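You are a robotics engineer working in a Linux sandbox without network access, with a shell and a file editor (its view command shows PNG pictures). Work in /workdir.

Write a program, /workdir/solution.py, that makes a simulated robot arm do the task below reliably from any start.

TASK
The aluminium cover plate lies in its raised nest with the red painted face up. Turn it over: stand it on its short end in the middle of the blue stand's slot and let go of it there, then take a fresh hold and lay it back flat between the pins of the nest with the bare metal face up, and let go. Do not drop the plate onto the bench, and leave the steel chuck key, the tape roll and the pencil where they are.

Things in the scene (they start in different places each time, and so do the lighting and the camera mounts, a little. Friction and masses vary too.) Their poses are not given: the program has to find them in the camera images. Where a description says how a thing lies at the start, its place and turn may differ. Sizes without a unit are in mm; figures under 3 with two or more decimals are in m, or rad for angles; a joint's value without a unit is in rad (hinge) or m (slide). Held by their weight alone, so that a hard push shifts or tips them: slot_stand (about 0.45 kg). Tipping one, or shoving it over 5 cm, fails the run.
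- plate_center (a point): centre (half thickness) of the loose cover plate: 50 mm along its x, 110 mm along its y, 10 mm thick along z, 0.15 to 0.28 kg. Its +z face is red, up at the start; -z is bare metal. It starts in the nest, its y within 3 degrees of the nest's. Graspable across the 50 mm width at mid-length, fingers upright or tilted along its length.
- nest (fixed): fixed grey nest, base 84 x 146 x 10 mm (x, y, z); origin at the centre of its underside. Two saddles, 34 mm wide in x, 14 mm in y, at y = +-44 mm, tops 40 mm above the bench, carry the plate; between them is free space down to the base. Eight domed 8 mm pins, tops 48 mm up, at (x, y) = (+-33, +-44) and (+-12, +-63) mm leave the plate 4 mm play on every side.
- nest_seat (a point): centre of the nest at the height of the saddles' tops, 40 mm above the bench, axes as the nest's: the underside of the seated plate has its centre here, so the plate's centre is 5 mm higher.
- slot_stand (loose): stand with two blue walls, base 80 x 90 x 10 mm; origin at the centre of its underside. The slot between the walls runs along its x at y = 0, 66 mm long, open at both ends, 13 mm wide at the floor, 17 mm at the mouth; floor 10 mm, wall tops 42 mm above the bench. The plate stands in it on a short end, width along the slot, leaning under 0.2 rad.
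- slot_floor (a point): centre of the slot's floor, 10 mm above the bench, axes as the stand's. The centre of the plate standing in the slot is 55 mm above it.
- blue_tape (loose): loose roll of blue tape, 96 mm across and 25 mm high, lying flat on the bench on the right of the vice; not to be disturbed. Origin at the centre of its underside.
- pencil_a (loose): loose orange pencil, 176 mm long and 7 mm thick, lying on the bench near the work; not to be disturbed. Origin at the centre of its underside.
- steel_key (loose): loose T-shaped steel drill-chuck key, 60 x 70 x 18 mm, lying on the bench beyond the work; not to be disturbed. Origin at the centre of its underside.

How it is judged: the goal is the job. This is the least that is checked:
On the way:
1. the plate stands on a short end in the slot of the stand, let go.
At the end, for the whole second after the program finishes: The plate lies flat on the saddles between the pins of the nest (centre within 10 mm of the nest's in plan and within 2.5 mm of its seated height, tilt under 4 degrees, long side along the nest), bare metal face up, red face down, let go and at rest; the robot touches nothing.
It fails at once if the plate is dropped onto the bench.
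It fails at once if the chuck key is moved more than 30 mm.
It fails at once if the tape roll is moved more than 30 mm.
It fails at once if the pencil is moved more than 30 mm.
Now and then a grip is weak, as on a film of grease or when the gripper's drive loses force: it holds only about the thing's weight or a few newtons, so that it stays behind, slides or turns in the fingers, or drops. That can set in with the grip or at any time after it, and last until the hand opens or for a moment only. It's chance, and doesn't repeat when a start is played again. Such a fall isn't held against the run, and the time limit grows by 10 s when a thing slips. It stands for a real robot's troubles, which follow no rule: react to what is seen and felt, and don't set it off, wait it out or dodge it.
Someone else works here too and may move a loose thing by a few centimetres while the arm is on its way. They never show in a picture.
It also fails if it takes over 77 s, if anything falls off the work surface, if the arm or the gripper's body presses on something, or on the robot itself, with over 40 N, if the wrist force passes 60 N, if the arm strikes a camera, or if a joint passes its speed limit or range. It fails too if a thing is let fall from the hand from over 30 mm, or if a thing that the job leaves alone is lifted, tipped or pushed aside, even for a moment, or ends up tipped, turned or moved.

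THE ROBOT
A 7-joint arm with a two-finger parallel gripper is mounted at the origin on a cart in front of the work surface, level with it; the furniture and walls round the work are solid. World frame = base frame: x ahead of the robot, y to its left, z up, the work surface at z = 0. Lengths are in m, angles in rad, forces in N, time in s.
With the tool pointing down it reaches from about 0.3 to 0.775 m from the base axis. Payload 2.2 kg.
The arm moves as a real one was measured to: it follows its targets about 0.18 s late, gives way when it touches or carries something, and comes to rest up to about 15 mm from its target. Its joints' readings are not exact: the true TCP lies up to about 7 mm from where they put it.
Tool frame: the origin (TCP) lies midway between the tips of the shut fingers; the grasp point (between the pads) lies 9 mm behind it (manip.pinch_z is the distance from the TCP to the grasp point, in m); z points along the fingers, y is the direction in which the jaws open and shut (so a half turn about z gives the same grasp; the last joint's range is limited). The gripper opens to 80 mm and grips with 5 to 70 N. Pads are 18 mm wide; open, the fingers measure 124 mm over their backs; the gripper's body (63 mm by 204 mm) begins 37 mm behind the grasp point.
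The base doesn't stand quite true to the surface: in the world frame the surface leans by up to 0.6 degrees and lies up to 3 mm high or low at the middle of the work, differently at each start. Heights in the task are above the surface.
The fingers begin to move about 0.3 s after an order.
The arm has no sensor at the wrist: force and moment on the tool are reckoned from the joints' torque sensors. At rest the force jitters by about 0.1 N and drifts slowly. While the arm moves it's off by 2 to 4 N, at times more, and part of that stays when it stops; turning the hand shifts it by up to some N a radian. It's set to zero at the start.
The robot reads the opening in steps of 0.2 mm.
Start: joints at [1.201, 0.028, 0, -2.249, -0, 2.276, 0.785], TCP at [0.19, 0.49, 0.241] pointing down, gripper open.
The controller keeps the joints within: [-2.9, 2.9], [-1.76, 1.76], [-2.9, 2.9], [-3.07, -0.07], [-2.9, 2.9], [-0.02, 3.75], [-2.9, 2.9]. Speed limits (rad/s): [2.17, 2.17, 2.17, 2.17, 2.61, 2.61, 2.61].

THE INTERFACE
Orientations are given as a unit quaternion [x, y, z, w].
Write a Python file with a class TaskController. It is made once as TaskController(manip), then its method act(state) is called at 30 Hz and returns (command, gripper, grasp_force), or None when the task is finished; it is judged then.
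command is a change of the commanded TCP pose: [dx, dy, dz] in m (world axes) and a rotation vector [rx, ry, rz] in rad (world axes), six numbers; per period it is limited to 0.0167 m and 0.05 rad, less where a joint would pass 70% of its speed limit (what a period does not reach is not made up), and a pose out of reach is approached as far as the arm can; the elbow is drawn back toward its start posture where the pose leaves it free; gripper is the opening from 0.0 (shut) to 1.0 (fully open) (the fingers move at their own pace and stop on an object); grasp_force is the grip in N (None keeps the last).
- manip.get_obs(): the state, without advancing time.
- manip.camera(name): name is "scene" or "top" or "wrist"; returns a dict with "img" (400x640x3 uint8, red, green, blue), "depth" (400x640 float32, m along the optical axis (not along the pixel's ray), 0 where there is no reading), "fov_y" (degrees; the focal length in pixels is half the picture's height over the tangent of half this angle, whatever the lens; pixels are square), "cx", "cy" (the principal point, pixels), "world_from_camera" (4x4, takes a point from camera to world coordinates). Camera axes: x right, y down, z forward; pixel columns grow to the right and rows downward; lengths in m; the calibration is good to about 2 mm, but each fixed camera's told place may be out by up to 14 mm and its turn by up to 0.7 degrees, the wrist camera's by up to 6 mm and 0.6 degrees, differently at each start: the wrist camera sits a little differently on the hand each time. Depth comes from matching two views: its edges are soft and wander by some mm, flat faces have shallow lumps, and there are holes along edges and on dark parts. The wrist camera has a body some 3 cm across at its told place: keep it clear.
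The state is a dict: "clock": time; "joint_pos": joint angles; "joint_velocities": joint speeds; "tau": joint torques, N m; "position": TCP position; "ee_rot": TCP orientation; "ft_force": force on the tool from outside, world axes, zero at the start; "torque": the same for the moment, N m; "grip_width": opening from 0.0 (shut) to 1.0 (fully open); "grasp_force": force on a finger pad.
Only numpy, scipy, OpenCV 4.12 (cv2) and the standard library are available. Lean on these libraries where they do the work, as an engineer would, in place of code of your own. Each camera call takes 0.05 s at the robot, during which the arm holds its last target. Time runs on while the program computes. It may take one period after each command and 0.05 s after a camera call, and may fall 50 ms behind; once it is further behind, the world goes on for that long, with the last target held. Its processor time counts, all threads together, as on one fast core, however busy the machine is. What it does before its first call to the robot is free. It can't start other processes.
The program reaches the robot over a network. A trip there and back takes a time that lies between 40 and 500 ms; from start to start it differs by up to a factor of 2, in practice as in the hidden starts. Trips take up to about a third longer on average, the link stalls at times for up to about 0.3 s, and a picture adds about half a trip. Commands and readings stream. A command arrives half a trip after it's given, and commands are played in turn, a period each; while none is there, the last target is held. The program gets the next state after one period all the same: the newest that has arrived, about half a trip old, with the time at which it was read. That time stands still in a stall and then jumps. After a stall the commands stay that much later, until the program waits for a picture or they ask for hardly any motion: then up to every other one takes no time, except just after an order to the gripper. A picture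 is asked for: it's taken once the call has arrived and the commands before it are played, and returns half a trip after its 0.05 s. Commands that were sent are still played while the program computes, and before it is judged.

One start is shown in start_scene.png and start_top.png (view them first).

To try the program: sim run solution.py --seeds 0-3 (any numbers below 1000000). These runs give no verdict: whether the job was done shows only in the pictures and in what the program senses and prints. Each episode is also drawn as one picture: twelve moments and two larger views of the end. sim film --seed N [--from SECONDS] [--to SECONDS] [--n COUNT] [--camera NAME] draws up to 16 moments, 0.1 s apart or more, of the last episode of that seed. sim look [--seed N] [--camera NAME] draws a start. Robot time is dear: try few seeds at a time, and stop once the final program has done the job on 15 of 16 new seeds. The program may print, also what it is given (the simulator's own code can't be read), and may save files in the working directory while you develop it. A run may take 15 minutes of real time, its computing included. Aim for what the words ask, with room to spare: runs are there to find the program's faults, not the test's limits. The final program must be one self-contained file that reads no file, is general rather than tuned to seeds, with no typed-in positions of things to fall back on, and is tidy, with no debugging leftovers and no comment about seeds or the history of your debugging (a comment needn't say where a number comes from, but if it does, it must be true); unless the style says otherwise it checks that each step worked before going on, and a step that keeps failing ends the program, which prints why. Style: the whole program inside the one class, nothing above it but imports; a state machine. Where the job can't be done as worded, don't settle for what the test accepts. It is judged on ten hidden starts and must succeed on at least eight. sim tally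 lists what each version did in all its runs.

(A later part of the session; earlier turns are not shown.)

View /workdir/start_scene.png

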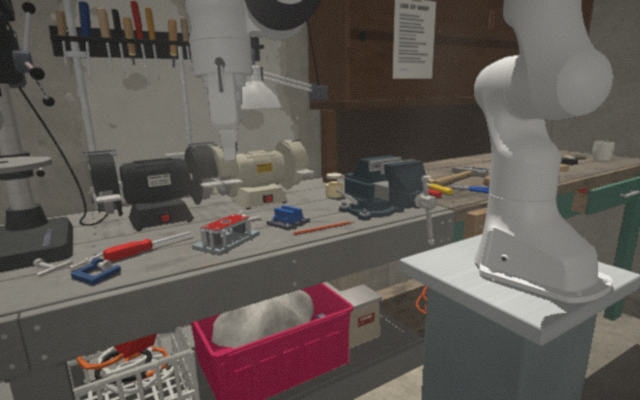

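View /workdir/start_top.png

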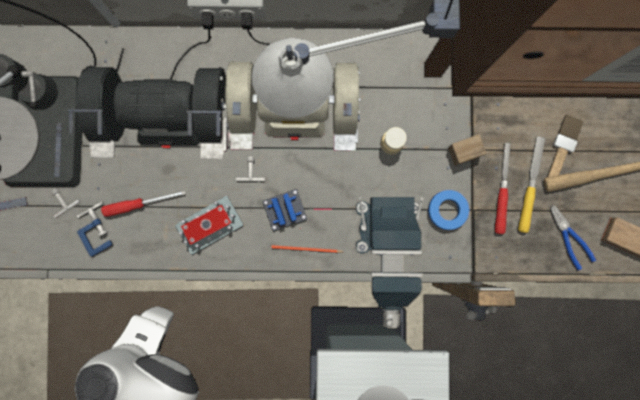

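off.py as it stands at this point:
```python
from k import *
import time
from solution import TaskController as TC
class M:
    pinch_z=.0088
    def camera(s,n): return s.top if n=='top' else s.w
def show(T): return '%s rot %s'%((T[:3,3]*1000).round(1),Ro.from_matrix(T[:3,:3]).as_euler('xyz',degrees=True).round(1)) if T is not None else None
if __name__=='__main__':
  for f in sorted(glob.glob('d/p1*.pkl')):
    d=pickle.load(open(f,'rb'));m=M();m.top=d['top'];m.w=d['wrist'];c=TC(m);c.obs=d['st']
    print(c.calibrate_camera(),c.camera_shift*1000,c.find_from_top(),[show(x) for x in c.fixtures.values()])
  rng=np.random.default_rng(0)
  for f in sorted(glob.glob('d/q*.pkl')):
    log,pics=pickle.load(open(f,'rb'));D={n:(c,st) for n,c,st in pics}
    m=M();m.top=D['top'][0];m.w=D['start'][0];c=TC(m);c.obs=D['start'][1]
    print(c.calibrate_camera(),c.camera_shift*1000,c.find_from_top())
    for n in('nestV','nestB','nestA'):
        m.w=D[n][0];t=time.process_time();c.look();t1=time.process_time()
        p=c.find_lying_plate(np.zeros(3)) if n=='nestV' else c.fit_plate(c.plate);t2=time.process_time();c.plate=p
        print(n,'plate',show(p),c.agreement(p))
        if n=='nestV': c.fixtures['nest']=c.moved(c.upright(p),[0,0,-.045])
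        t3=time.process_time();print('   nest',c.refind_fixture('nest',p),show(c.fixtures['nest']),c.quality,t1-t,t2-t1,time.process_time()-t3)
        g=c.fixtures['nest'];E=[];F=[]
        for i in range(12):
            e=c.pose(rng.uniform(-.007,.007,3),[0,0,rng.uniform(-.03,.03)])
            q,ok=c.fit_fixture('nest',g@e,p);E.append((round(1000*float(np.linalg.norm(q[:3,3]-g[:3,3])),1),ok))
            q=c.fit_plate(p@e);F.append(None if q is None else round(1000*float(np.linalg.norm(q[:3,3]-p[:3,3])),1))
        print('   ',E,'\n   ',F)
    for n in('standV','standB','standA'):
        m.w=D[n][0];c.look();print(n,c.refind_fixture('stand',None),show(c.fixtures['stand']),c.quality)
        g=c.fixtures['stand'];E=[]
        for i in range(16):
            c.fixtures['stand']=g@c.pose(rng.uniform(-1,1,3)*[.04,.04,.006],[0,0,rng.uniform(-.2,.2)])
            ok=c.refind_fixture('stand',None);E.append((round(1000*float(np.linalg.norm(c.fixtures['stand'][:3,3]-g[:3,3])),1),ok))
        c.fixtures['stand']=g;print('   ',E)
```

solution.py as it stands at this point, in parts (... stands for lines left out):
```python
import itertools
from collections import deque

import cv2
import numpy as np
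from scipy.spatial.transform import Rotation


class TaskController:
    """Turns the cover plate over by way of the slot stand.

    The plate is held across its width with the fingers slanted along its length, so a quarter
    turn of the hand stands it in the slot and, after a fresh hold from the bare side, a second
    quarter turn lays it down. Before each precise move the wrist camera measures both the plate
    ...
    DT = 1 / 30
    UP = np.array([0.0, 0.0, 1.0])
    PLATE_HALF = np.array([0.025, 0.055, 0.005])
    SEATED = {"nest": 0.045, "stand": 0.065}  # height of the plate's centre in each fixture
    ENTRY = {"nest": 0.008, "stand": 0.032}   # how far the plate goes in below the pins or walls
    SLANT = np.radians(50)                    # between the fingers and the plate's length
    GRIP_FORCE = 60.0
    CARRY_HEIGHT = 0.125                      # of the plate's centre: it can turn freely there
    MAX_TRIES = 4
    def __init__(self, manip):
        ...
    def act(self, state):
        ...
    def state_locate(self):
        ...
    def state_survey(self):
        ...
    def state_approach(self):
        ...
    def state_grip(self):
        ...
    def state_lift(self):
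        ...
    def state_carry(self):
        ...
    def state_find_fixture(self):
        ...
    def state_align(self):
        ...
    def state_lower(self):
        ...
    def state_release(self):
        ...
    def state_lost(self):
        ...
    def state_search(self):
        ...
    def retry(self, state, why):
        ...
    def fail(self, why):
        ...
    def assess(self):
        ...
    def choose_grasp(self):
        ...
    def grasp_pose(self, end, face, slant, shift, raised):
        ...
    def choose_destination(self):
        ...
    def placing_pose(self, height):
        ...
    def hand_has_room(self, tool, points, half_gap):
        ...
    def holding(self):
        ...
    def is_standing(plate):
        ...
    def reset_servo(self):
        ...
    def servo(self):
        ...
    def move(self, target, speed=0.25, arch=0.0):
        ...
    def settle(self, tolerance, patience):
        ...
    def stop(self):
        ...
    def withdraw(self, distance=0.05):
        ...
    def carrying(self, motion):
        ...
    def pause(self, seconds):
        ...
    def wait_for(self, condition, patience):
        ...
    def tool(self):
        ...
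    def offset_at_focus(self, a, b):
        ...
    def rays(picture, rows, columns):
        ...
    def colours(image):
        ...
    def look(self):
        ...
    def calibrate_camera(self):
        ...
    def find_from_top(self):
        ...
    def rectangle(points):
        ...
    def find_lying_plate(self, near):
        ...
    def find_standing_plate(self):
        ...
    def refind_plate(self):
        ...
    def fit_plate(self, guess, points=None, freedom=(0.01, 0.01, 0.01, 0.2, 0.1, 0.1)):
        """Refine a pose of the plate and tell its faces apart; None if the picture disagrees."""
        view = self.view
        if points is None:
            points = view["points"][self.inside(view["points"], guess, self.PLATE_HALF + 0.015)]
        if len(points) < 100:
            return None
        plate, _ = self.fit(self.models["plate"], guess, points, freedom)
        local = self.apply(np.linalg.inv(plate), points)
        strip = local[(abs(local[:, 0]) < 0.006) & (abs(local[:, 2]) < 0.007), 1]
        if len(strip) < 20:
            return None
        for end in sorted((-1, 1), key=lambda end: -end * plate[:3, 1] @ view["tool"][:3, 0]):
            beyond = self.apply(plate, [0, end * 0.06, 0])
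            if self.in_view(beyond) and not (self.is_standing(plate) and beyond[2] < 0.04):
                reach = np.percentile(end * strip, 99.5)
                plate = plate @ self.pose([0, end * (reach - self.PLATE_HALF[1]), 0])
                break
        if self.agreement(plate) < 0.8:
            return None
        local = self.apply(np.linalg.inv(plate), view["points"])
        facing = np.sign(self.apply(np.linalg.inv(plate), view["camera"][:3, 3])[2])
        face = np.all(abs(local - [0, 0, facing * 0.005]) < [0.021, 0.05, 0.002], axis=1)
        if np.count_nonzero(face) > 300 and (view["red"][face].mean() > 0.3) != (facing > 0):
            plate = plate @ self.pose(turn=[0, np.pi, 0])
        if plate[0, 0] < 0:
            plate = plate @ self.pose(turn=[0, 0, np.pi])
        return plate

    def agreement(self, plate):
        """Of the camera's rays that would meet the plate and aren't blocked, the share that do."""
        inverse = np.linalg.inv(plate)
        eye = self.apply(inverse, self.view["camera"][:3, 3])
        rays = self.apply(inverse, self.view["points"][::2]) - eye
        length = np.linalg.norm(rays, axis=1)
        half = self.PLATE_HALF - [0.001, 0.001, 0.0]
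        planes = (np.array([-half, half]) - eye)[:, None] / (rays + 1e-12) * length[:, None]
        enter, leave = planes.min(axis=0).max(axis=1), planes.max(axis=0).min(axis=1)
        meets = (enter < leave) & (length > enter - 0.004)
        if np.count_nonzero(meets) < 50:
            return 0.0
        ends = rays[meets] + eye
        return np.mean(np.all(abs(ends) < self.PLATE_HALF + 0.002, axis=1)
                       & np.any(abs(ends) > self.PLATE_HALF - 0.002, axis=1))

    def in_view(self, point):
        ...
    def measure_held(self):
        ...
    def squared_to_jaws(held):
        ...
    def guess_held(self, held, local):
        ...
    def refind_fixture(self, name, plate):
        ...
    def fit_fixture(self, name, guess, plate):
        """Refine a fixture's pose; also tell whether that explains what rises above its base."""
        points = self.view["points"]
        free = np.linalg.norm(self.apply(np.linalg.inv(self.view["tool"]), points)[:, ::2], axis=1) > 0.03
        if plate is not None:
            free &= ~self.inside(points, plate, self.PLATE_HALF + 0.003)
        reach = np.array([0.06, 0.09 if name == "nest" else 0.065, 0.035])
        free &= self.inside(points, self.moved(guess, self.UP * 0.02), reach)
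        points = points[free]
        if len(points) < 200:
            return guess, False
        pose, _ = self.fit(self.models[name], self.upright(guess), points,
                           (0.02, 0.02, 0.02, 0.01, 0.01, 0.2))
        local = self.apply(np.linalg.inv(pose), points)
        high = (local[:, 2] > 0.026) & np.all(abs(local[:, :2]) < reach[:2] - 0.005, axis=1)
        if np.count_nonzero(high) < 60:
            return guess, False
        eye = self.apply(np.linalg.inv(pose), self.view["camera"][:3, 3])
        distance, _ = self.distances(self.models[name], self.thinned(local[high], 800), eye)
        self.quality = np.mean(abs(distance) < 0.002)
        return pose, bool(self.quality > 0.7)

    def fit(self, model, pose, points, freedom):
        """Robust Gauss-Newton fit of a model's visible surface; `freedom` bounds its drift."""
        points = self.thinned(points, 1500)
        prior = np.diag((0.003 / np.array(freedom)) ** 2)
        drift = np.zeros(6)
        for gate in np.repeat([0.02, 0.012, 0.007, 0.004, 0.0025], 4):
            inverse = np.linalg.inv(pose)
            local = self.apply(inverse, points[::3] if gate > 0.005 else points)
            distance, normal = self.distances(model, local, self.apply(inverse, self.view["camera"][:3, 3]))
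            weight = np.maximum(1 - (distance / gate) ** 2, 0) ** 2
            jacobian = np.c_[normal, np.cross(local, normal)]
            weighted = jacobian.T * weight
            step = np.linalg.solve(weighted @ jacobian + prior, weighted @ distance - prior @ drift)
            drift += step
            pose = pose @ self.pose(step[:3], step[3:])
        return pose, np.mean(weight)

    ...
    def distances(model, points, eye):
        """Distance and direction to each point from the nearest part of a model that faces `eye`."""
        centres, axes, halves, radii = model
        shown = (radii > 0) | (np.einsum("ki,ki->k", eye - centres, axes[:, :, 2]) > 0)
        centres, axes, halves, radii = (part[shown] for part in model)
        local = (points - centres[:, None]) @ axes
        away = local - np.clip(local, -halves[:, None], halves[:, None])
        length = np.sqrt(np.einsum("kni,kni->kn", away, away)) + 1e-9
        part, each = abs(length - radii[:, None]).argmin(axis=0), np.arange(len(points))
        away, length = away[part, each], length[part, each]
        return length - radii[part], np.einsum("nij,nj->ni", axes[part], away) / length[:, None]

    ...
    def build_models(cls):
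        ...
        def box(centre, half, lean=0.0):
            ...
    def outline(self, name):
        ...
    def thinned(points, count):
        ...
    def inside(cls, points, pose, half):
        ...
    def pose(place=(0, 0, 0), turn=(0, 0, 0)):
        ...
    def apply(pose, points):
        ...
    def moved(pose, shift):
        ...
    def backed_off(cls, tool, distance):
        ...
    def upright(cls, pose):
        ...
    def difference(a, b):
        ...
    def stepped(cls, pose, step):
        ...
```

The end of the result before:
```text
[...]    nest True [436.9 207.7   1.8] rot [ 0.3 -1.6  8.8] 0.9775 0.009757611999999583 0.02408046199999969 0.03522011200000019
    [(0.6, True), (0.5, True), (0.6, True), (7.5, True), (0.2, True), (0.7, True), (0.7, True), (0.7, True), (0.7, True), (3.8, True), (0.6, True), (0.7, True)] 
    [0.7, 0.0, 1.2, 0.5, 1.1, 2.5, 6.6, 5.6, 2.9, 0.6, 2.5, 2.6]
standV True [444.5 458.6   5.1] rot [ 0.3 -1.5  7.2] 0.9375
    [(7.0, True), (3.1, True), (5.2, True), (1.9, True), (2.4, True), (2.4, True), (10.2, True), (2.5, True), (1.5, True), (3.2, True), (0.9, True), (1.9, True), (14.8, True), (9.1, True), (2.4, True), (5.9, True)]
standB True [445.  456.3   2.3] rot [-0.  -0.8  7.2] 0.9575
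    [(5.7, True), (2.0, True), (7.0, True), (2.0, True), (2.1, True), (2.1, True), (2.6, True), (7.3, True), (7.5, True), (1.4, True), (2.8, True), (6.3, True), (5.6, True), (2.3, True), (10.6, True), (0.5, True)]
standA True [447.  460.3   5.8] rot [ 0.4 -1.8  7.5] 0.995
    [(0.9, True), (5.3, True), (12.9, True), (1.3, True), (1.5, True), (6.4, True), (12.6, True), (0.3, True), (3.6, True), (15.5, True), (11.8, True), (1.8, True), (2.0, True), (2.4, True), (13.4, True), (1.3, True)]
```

```bash
cd /workdir; python3 - <<'E'
s=open('/workdir/solution.py').read()
def rep(a,b):
    global s
    assert s.count(a)==1,a
    s=s.replace(a,b)
rep('''        plate, _ = self.fit(self.models["plate"], guess, points, freedom)
        local = self.apply(np.linalg.inv(plate), points)
        strip = local[(abs(local[:, 0]) < 0.006) & (abs(local[:, 2]) < 0.007), 1]
        if len(strip) < 20:
            return None
        for end in sorted((-1, 1), key=lambda end: -end * plate[:3, 1] @ view["tool"][:3, 0]):
            beyond = self.apply(plate, [0, end * 0.06, 0])
            if self.in_view(beyond) and not (self.is_standing(plate) and beyond[2] < 0.04):
                reach = np.percentile(end * strip, 99.5)
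                plate = plate @ self.pose([0, end * (reach - self.PLATE_HALF[1]), 0])
                break
''','''        plate = guess
        for gates in ((0.015, 0.008, 0.004), (0.003, 0.002)):
            plate = self.fit(self.models["plate"], plate, points, freedom, gates)
            plate = self.flush_with_end(self.between_edges(plate, points), points)
''')
rep('''    def agreement(self, plate):''','''    def between_edges(self, plate, points):
        """The pose moved onto the line midway between the long edges of the face in view."""
        inverse = np.linalg.inv(plate)
        facing = np.sign(self.apply(inverse, self.view["camera"][:3, 3])[2])
        x, y, z = self.apply(inverse, points).T
        face = abs(facing * z - self.PLATE_HALF[2]) < 0.002
        middles = []
        for level in np.arange(-0.05, 0.051, 0.005):
            row = x[face & (abs(y - level) < 0.0025)]
            if len(row) > 20 and abs(np.ptp(row) - 2 * self.PLATE_HALF[0]) < 0.003:
                middles.append((level, (row.min() + row.max()) / 2))
        if len(middles) < 6:
            return plate
        slope, offset = siegelslopes(*np.array(middles).T[::-1])
        return plate @ self.pose([offset, 0, 0], [0, 0, -slope])

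    def flush_with_end(self, plate, points):
        """The pose slid along its length to meet an end of the plate that is in view."""
        x, y, z = self.apply(np.linalg.inv(plate), points).T
        facing = np.sign(self.apply(np.linalg.inv(plate), self.view["camera"][:3, 3])[2])
        strip = y[(abs(x) < 0.005) & (abs(facing * z - 0.003) < 0.004)]
        for end in sorted((-1, 1), key=lambda end: -end * plate[:3, 1] @ self.view["tool"][:3, 0]):
            beyond = self.apply(plate, [0, end * 0.06, 0])
            in_slot = self.is_standing(plate) and beyond[2] < 0.04
            if len(strip) > 20 and self.in_view(beyond) and not in_slot:
                tip = strip[end * strip > np.percentile(end * strip, 99) - 0.002]
                reach = np.percentile(end * tip, 70)
                return plate @ self.pose([0, end * (reach - self.PLATE_HALF[1]), 0])
        return plate

    def agreement(self, plate):''')
rep("from scipy.spatial.transform import Rotation\n","from scipy.spatial.transform import Rotation\nfrom scipy.stats import siegelslopes\n")
rep('''        pose, _ = self.fit(self.models[name], self.upright(guess), points,
                           (0.02, 0.02, 0.02, 0.01, 0.01, 0.2))
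''','''        pose = self.upright(guess)
        for gates in ((0.02, 0.012, 0.007), (0.006, 0.004, 0.0025)):
            pose = self.fit(self.models[name], pose, points, (0.02, 0.02, 0.02, 0.01, 0.01, 0.2), gates)
            if name == "stand":
                pose = self.between_wall_ends(pose)
''')
rep('''    def fit(self, model, pose, points, freedom):''','''    def between_wall_ends(self, stand):
        """The stand's pose slid along the slot to the middle of its walls, if both ends show."""
        x, y, z = self.apply(np.linalg.inv(stand), self.view["points"][self.view["blue"]]).T
        x = x[(abs(x) < 0.075) & (abs(y) < 0.025) & (abs(z - 0.036) < 0.01)]
        if len(x) > 100:
            low, high = np.percentile(x, [0.5, 99.5])
            if abs(high - low - 0.065) < 0.005:
                return stand @ self.pose([(low + high) / 2, 0, 0])
        return stand

    def fit(self, model, pose, points, freedom, gates):''')
rep("np.repeat([0.02, 0.012, 0.007, 0.004, 0.0025], 4)","np.repeat(gates, 5)")
rep("        return pose, np.mean(weight)\n","        return pose\n")
open('/workdir/solution.py','w').write(s)
E
sed -i "s/E.append((round(1000\*float(np.linalg.norm(c.fixtures\['stand'\]\[:3,3\]-g\[:3,3\])),1),ok))/E.append(((np.linalg.inv(g)@c.fixtures['stand'])[:2,3]*1000).round().astype(int).tolist() if ok else None)/" off.py
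OMP_NUM_THREADS=1 python3 off.py | tail -n +5
```

```text
True [3.355  3.9107 1.3217] True
nestV plate [431.9 491.6  48.2] rot [-0.4 -0.5 29.5] 1.0
   nest True [434.7 492.4   3.1] rot [-0.5 -0.5 30.6] 0.9813664596273292 0.013006901000000015 0.05143049100000008 0.05062468200000003
    [(0.4, True), (0.2, True), (0.2, True), (0.2, True), (0.1, True), (0.2, True), (0.2, True), (0.3, True), (0.4, True), (0.3, True), (0.2, True), (6.2, False)] 
    [0.0, 0.0, 0.0, 0.0, 0.1, 0.0, 0.1, 0.0, 0.0, 0.1, 0.1, 0.0]
nestB plate [430.  487.6  45.2] rot [-0.9 -0.  30.2] 1.0
   nest True [431.9 489.1   0. ] rot [-1.  -0.  30.9] 0.983402489626556 0.006618637000000316 0.01842689499999972 0.03431327500000014
    [(0.1, True), (0.1, True), (0.3, True), (0.1, True), (0.1, True), (0.1, True), (0.1, True), (0.1, True), (0.1, True), (0.2, True), (0.3, True), (0.2, True)] 
    [0.1, 0.0, 0.0, 0.0, 0.0, 0.0, 0.1, 0.1, 0.1, 0.0, 0.1, 0.1]
nestA plate [430.9 494.6  49.7] rot [-0.3 -0.7 30.6] 0.999105278854757
   nest True [433.6 494.7   4.6] rot [-0.2 -0.7 30.5] 0.99625 0.011588842000000099 0.03213653399999972 0.04988655200000025
    [(0.0, True), (0.1, True), (0.1, True), (0.0, True), (0.1, True), (0.1, True), (0.1, True), (0.0, True), (0.0, True), (0.1, True), (0.0, True), (0.1, True)] 
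    [0.0, 0.0, 0.0, 0.0, 0.0, 0.0, 0.0, 0.0, 0.0, 0.0, 0.0, 0.0]
standV True [452.5 287.    2.2] rot [-0.4 -0.3 16.6] 0.965
    [[0, 0], [0, 0], [0, 0], [0, 0], [0, 0], [0, 0], [0, 0], [0, 0], [0, 0], [0, 0], [0, 0], [0, 0], [0, 0], [0, 0], [0, 0], [0, 0]]
standB True [448.3 283.3  -0.7] rot [-0.8  0.4 16.8] 0.9625
    [[0, 0], [0, 0], [0, 0], [0, 0], [0, 0], [0, 0], [0, 0], [0, 0], [0, 0], [0, 0], [0, 0], [0, 0], [0, 0], [0, 0], [0, 0], [0, 0]]
standA True [452.1 290.4   2.3] rot [ 0.3 -0.4 17. ] 0.995
    [[0, 0], [0, 0], [0, 0], [0, 0], [0, 0], [0, 0], [0, 0], [0, 0], [0, 0], [0, 0], [0, 0], [0, 0], [0, 0], [0, 0], [0, 0], [0, 0]]
True [ 5.2653 -1.2215 -0.0032] True
nestV plate [436.  204.1  47.3] rot [ 0.  -1.5  7.7] 0.9990610328638497
   nest True [437.  204.9   2.5] rot [-0.  -1.3  8.7] 0.9596273291925466 0.01020255700000039 0.04348031999999957 0.04421499999999945
    [(0.8, True), (0.4, True), (0.6, True), (0.9, True), (0.3, True), (0.8, True), (0.6, True), (0.7, True), (0.9, True), (0.8, True), (0.7, True), (0.3, True)] 
    [0.0, 0.0, 0.0, 0.0, 0.0, 0.0, 0.0, 0.0, 0.0, 0.0, 0.0, 0.0]
nestB plate [431.2 200.5  44.4] rot [-0.6 -0.3  8.1] 1.0
   nest True [430.7 200.7  -0.5] rot [-0.6 -0.3  7.7] 0.984375 0.009239591000000047 0.031213904000000348 0.045026077000000164
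    [(0.4, True), (0.2, True), (0.2, True), (0.1, True), (0.5, True), (0.2, True), (0.5, True), (0.4, True), (0.3, True), (0.1, True), (0.3, True), (0.5, True)] 
    [0.0, 0.0, 0.0, 0.0, 0.0, 0.0, 0.0, 0.0, 0.0, 0.0, 0.0, 0.0]
nestA plate [435.  214.5  46.7] rot [ 0.4 -1.6  8.4] 0.873978494623656
   nest True [437.  207.8   1.8] rot [ 0.3 -1.6  8.7] 0.98125 0.009680506000000477 0.032014702999999756 0.050724777999999304
    [(0.7, True), (0.5, True), (0.8, True), (7.6, True), (0.2, True), (0.8, True), (6.1, False), (1.0, True), (0.7, True), (7.5, True), (0.5, True), (0.7, True)] 
    [0.0, 0.0, 0.1, 0.0, 0.0, 0.0, 0.1, 0.1, 0.1, 0.0, 0.0, 0.1]
standV True [446.9 458.9   5.2] rot [ 0.3 -1.6  7.1] 0.94125
    [[0, 0], [0, 0], [0, 0], [0, 0], [0, 0], [0, 0], [0, 0], [0, 0], [0, 0], [0, 0], [0, 0], [0, 0], [0, 0], [0, 0], [0, 0], [0, 0]]
standB True [442.7 456.    2.3] rot [-0.  -0.8  7.4] 0.96375
    [[0, 0], [0, 0], [0, 0], [0, 0], [0, 0], [0, 0], [0, 0], [0, 0], [0, 0], [0, 0], [0, 0], [0, 0], [0, 0], [0, 0], [0, 0], [0, 0]]
standA True [446.9 460.3   5.8] rot [ 0.5 -2.   7.5] 0.9975
    [[0, 0], [0, 0], [0, 0], [0, 0], [0, 0], [0, 0], [0, 0], [0, 0], [3, 1], [0, 0], [0, 0], [0, 0], [0, 0], [0, 0], [0, 0], [0, 0]]
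```

```bash
cd /workdir; python3 - <<'E'
s=open('/workdir/solution.py').read()
def rep(a,b):
    global s
    assert s.count(a)==1,a
    s=s.replace(a,b)
rep('''        length = np.sqrt(np.einsum("kni,kni->kn", away, away)) + 1e-9
        part, each = abs(length - radii[:, None]).argmin(axis=0), np.arange(len(points))
        away, length = away[part, each], length[part, each]
        return length - radii[part], np.einsum("nij,nj->ni", axes[part], away) / length[:, None]
''','''        # A point behind a pin's axis belongs to the pin's front, not to its hidden back.
        front = eye - centres
        front *= (radii / np.linalg.norm(front, axis=1))[:, None]
        behind = np.einsum("kni,ki->kn", away, front) < -0.3 * radii[:, None] ** 2
        away -= behind[..., None] * front[:, None]
        length = np.sqrt(np.einsum("kni,kni->kn", away, away)) + 1e-9
        distance = length - radii[:, None] * ~behind
        nearest = abs(distance).argmin(axis=0), np.arange(len(points))
        direction = np.einsum("nij,nj->ni", axes[nearest[0]], away[nearest]) / length[nearest][:, None]
        return distance[nearest], direction
''')
open('/workdir/solution.py','w').write(s)
E
OMP_NUM_THREADS=1 python3 off.py | grep -A1 "nest "
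```

View /workdir/d/w1a.png

```text
   nest True [434.7 492.4   3.1] rot [-0.5 -0.5 30.6] 0.9720496894409938 0.01669755900000003 0.061987974 0.056542689000000035
    [(0.2, True), (0.2, True), (0.2, True), (0.2, True), (0.1, True), (0.3, True), (0.3, True), (0.3, True), (0.1, True), (0.4, True), (0.4, True), (0.2, True)] 
--
   nest True [431.7 489.    0.1] rot [-1.  -0.  30.9] 0.979253112033195 0.010947917999999834 0.03098340700000035 0.05380598300000017
    [(0.5, True), (0.1, True), (0.2, True), (0.3, True), (0.3, True), (0.3, True), (0.2, True), (0.1, True), (0.1, True), (0.2, True), (0.1, True), (0.2, True)] 
--
   nest True [433.7 494.7   4.6] rot [-0.2 -0.7 30.6] 0.995 0.015043071000000019 0.04273701299999999 0.06627313500000032
    [(0.1, True), (0.1, True), (0.0, True), (0.1, True), (0.0, True), (0.0, True), (0.0, True), (0.0, True), (0.1, True), (0.1, True), (0.0, True), (0.1, True)] 
--
   nest True [437.  204.9   2.5] rot [-0.  -1.3  8.7] 0.9503105590062112 0.0118264899999998 0.04547795299999979 0.06462927600000157
    [(0.7, True), (0.5, True), (1.1, True), (1.0, True), (1.1, True), (0.6, True), (0.7, True), (1.0, True), (0.5, True), (1.4, True), (0.5, True), (0.6, True)] 
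--
   nest True [430.6 200.8  -0.5] rot [-0.6 -0.3  7.7] 0.984375 0.009541400999999894 0.03225268999999997 0.05840497500000019
    [(0.3, True), (0.3, True), (0.2, True), (0.1, True), (0.2, True), (0.2, True), (0.3, True), (0.3, True), (0.4, True), (0.1, True), (0.4, True), (0.2, True)] 
--
   nest True [436.9 207.8   1.8] rot [ 0.3 -1.6  8.7] 0.97875 0.010267735999999417 0.038565561000000415 0.06064503900000062
    [(0.7, True), (0.4, True), (0.7, True), (0.5, True), (0.1, True), (0.6, True), (9.4, False), (9.1, False), (0.8, True), (0.5, True), (9.8, False), (0.8, True)]
```

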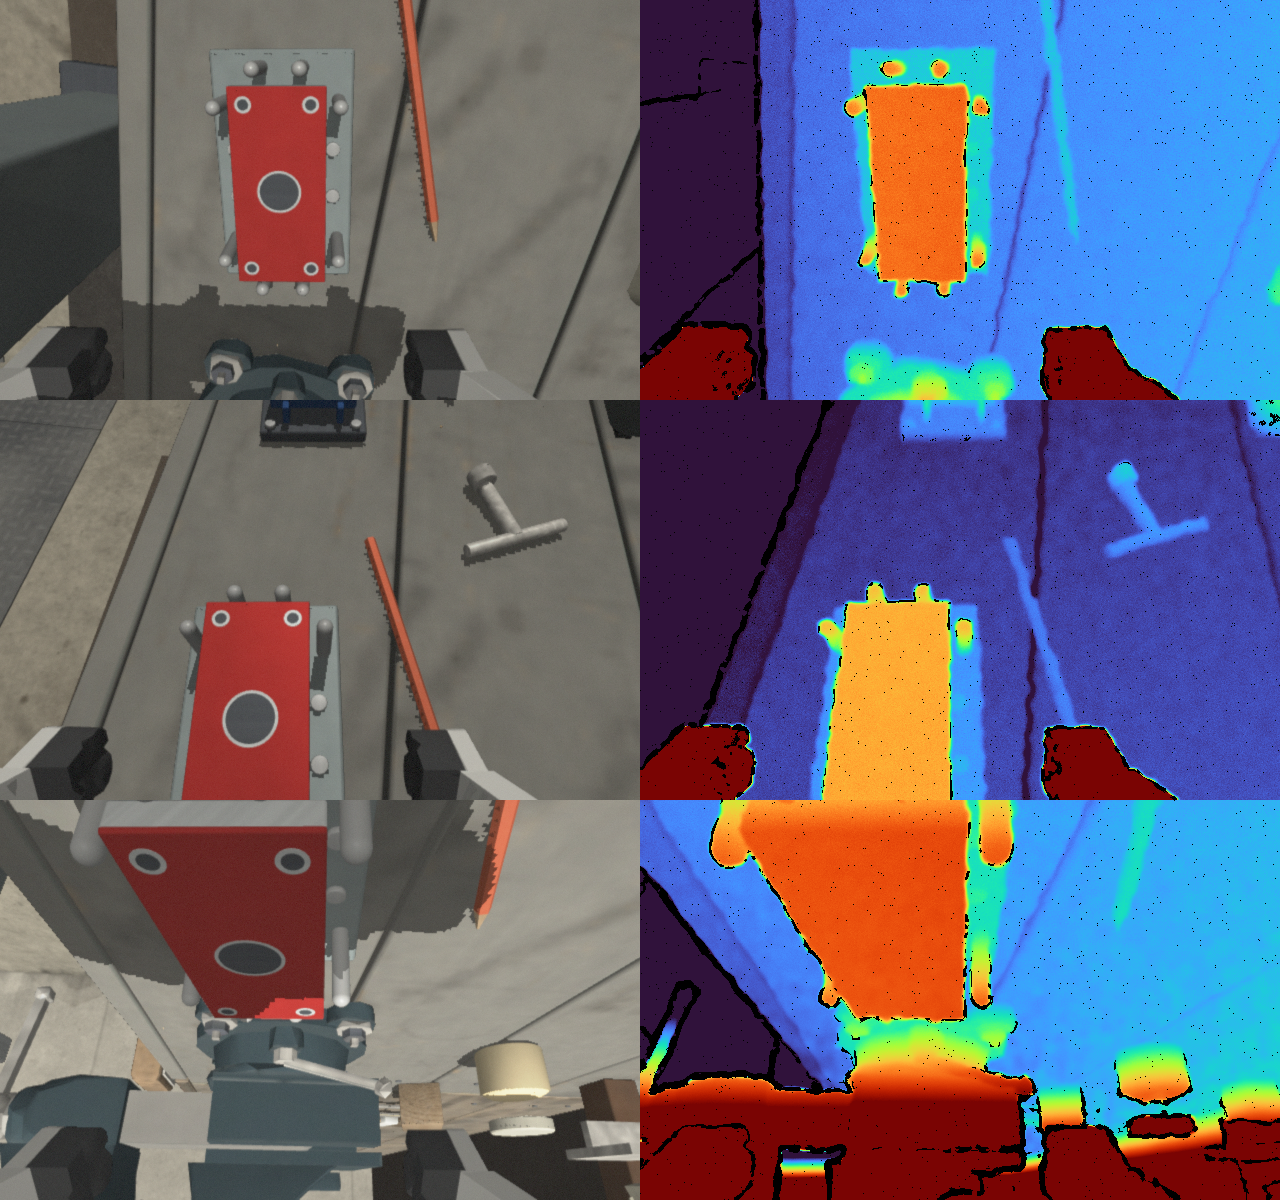

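```bash
cd /workdir; python3 - <<'E'
s=open('/workdir/solution.py').read()
def rep(a,b):
    global s
    assert s.count(a)==1,a
    s=s.replace(a,b)
a=s.index('        x, y, z = self.apply(np.linalg.inv(plate), points).T\n        facing');b=s.index('    def agreement')
s=s[:a]+'''        inverse = np.linalg.inv(plate)
        eye = self.apply(inverse, self.view["camera"][:3, 3])
        x, y, z = self.apply(inverse, points).T
        strip = y[(abs(x) < 0.005) & (abs(np.sign(eye[2]) * z - 0.003) < 0.004)]
        for end in sorted((-1, 1), key=lambda end: -end * plate[:3, 1] @ self.view["tool"][:3, 0]):
            beyond = self.apply(plate, [0, end * 0.058, np.sign(eye[2]) * self.PLATE_HALF[2]])
            in_slot = self.is_standing(plate) and beyond[2] < 0.04
            if len(strip) > 20 and self.in_view(beyond) and not in_slot:
                reach = np.sort(end * strip)[-3]
                if end * eye[1] > 0.07:
                    reach = np.median(end * strip[end * strip > reach - 0.002])
                return plate @ self.pose([0, end * (reach - self.PLATE_HALF[1]), 0])
        return plate

'''+s[b:]
open('/workdir/solution.py','w').write(s)
E
OMP_NUM_THREADS=1 python3 off.py | grep "plate "
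cat > devtail.py <<'E'

import pickle, time
Base=TaskController
def _show(T): return None if T is None else '%s %s'%((T[:3,3]*1000).round(1),Rotation.from_matrix(T[:3,:3]).as_euler('xyz',degrees=True).round(1))
class _M:
    def __init__(s,m,o): s.m=m;s.o=o;s.pinch_z=m.pinch_z
    def camera(s,n):
        c=s.m.camera(n);o=s.o
        o.pics.append(dict(name=n,c=c,state=o.state,obs=o.obs,plate=o.plate,held=o.held,fix={k:v.copy() for k,v in o.fixtures.items()},goal=o.goal,mount=o.camera_mount,shift=o.camera_shift));return c
class TaskController(Base):
    def __init__(s,m):
        np.set_printoptions(suppress=True,linewidth=200)
        s.pics=[];s.log=[];s.quality=0;super().__init__(_M(m,s));s.last=None
    def act(s,st):
        try: r=super().act(st)
        except Exception:
            import traceback;traceback.print_exc();print(traceback.format_exc());r=None
        if s.state!=s.last:
            e=s.offset_at_focus(s.tool(),s.ref)*1000
            x=''
            if s.last in('carry','align'): x='held %s fix %s q %.2f'%(_show(s.held),_show(s.fixtures[s.goal]),s.quality)
            if s.last in('approach','survey','search'): x='plate %s'%_show(s.plate)
            if s.last=='release': x='rel %s q %.2f'%(_show(np.linalg.inv(s.fixtures[s.goal])@s.plate),s.quality)
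            if s.last=='lower': x='off %s'%(s.offset_at_focus(s.tool(),s.placing_pose(0))*1000).round(1)
            if VERBOSE or s.last in('release',): print(' %.1f %s>%s err %s %s'%(st['clock'],s.last,s.state,e.round(1),x));
            s.last=s.state
        s.log.append((s.state,st,s.ref,s.expected,s.focus,s.opening))
        if r is None: pickle.dump((s.log,s.pics),open('d/r_%d.pkl'%round(s.pics[0]['c']['world_from_camera'][0,3]*1e6),'wb'));print('file r_%d'%round(s.pics[0]['c']['world_from_camera'][0,3]*1e6))
        return r
E
cat > mk.sh <<'E'
(cat solution.py; echo "VERBOSE=${1:-1}"; cat devtail.py $2) > dev.py
E
sh mk.sh; sim run dev.py --seeds 1-2
```

```text
nestV plate [432.3 490.9  48.2] rot [-0.5 -0.5 29.5] 0.9980305268340719
nestB plate [429.  489.2  45.1] rot [-0.9 -0.  30.2] 1.0
nestA plate [431.  494.5  49.7] rot [-0.4 -0.6 30.6] 0.9991036749327756
nestV plate [436.  204.1  47.3] rot [ 0.  -1.5  7.7] 0.9990610328638497
nestB plate [431.2 201.4  44.4] rot [-0.6 -0.3  8.3] 1.0
nestA plate [436.  207.5  46.7] rot [ 0.4 -1.5  8.5] 1.0
seed 1: ran (57.22 s, 0.07 s of it while the program computed)
  peaks (forces smoothed over 0.04 s; joint_speed as a share of its limit): {'wrist_N': 6.13, 'joint_speed': 0.67}
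  printed:
     0.0 None>survey err [-0.1  0.   0. ] 
     2.6 survey>approach err [-6.9 -2.9  0.5] plate [430.1 486.9  44.6] [-1.   0.  29.9]
     4.7 approach>grip err [0.4 2.  1.7] plate [429.1 492.7  48.4] [-0.4 -0.5 30. ]
     8.5 grip>lift err [ 1.4  1.9 -1.4] 
     9.6 lift>carry err [  5.9   7.3 -18.5] 
     11.1 carry>align err [-3.8 -3.6 -0.3] held [ -0.3  -0.  -10.4] [-179.9    0.    90. ] fix [432.  493.1   3.3] [-0.4 -0.5 30.9] q 1.00
     12.5 align>lower err [-0.2 -0.4  0.1] held [ -0.3  -0.  -10.4] [-179.9   -0.    90. ] fix [431.4 493.1   3.4] [-0.4 -0.5 30.6] q 1.00
     14.8 lower>release err [0.1 0.1 0.2] off [0.1 0.1 0.4]
    17.3 s: the plate needs another hold; going on with 'approach'
     17.3 release>approach err [ 2.3  2.8 -1.4] rel [-0.1 -0.8 45.2] [ 0.  -0.1  0.1] q 1.00
     19.9 approach>grip err [-2.8 -0.4  4.3] plate [431.4 489.8  45.1] [-1.  -0.2 30.3]
     23.8 grip>lift err [ 1.2  2.3 -0. ] 
     24.8 lift>carry err [  8.    6.8 -25. ] 
     27.9 carry>align err [-2.3 -2.2  1.6] held [ 6.9  0.  -4.5] [139.8  -0.   90. ] fix [453.2 289.7   2.4] [-0.2 -0.3 16.8] q 0.99
     30.3 align>lower err [ 1.8  0.6 -2. ] held [ 6.8  0.  -4.6] [139.8  -0.   90. ] fix [452.3 289.9   2.2] [-0.2 -0.5 16.9] q 1.00
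     35.0 lower>release err [ 0.8 -1.   1.6] off [ 0.8 -1.   1. ]
    37.0 s: the plate stands in the slot
     37.0 release>approach err [ 1.9  3.6 -1.1] rel [ 0.9 -1.2 65.3] [-89.9  -0.4  -0.1] q 0.99
     40.8 approach>grip err [-0.1 -0.  -4. ] plate [448.9 282.8  64. ] [-91.3   0.4  16.6]
     45.0 grip>lift err [ 1.8  1.7 -1. ] 
     45.9 lift>carry err [  3.6   0.3 -29.9] 
     48.8 carry>align err [-0.3 -0.2  2.2] held [-4.5  0.  -5.1] [39.5 -0.  90. ] fix [432.5 494.3   4. ] [-0.2 -0.6 30.7] q 0.99
     50.3 align>lower err [ 0.5 -0.7 -0.1] held [-4.5  0.  -5.1] [39.4 -0.  90. ] fix [432.  494.5   4.2] [-0.3 -0.6 30.6] q 1.00
     52.6 lower>release err [-0.1 -0.1  0.5] off [-0.1 -0.1  0.5]
    55.4 s: the plate lies in the nest, bare face up
     55.4 release>done err [-3.   8.1 10.6] rel [-0.4 -0.3 45.2] [-179.9    0.2   -0.5] q 0.98
    file r_230265
seed 2: ran (49.92 s, 0.2 s of it while the program computed)
  peaks (forces smoothed over 0.04 s; joint_speed as a share of its limit): {'wrist_N': 9.97, 'joint_speed': 0.71}; upsets: ['slot_stand was moved 19 mm at 28.4 s']
  printed:
     0.0 None>survey err [-0.   0.1  0. ] 
     3.2 survey>approach err [-1.8 -6.1 -1.1] plate [431.3 199.3  43.7] [-0.6 -0.4  8.2]
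     5.6 approach>grip err [ 0.8  0.9 -1.4] plate [434.  206.9  47.2] [ 0.2 -1.3  8. ]
     9.6 grip>lift err [ 0.4  0.2 -2.4] 
     10.6 lift>carry err [  4.4   4.2 -34. ] 
     11.9 carry>align err [-4.6 -3.4 -1.5] held [ -0.1   0.  -11.2] [180.  -0.  90.] fix [434.6 206.9   2.4] [ 0.1 -1.3  8.5] q 1.00
     13.7 align>lower err [-0.1  0.3 -0.7] held [ -0.1  -0.  -11.2] [180.  -0.  90.] fix [433.9 207.3   2.3] [ 0.2 -1.3  8.5] q 1.00
     16.4 lower>release err [-0.  -0.1  1.9] off [ 0.  -0.1 -0.2]
    18.9 s: the plate needs another hold; going on with 'approach'
     18.9 release>approach err [3.6 2.3 7.6] rel [ 0.5 -0.8 44.9] [-0.   0.   0.4] q 0.99
     21.6 approach>grip err [-0.3  1.7  2.6] plate [431.3 202.   44.6] [-0.5 -0.4  7.9]
     25.6 grip>lift err [ 3.   1.7 -0.8] 
     26.7 lift>carry err [  6.6   1.  -42.4] 
     29.9 carry>align err [12.1  5.2  5.1] held [ 6.7 -0.  -4.8] [139.6   0.   90. ] fix [448.4 460.3   6.1] [ 0.5 -2.1  7.4] q 0.99
     32.5 align>lower err [ -1.2 -10.8   1.2] held [ 6.6 -0.  -4.9] [139.6  -0.   90. ] fix [447.4 459.9   5.3] [-0.  -1.7  7.7] q 1.00
     36.7 lower>release err [0.5 0.8 4.3] off [0.6 0.8 0.9]
    39.1 s: the plate didn't stay in the stand; going on with 'search'
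     39.1 release>search err [-1.6  7.5  9.8] rel [  0.8 -26.3  64.7] [-90.5   0.4   0.1] q 0.71
    48.2 s: giving up: the plate can't be found
     48.2 search>failed err [ 4.3  1.9 -0.8] plate [445.9 460.8  71.2] [-90.4  -1.9   7.6]
    file r_230277
seed 1 drawn, picture: /workdir/pics/film_8_1.png
seed 2 drawn, picture: /workdir/pics/film_8_2.png
2 run
```

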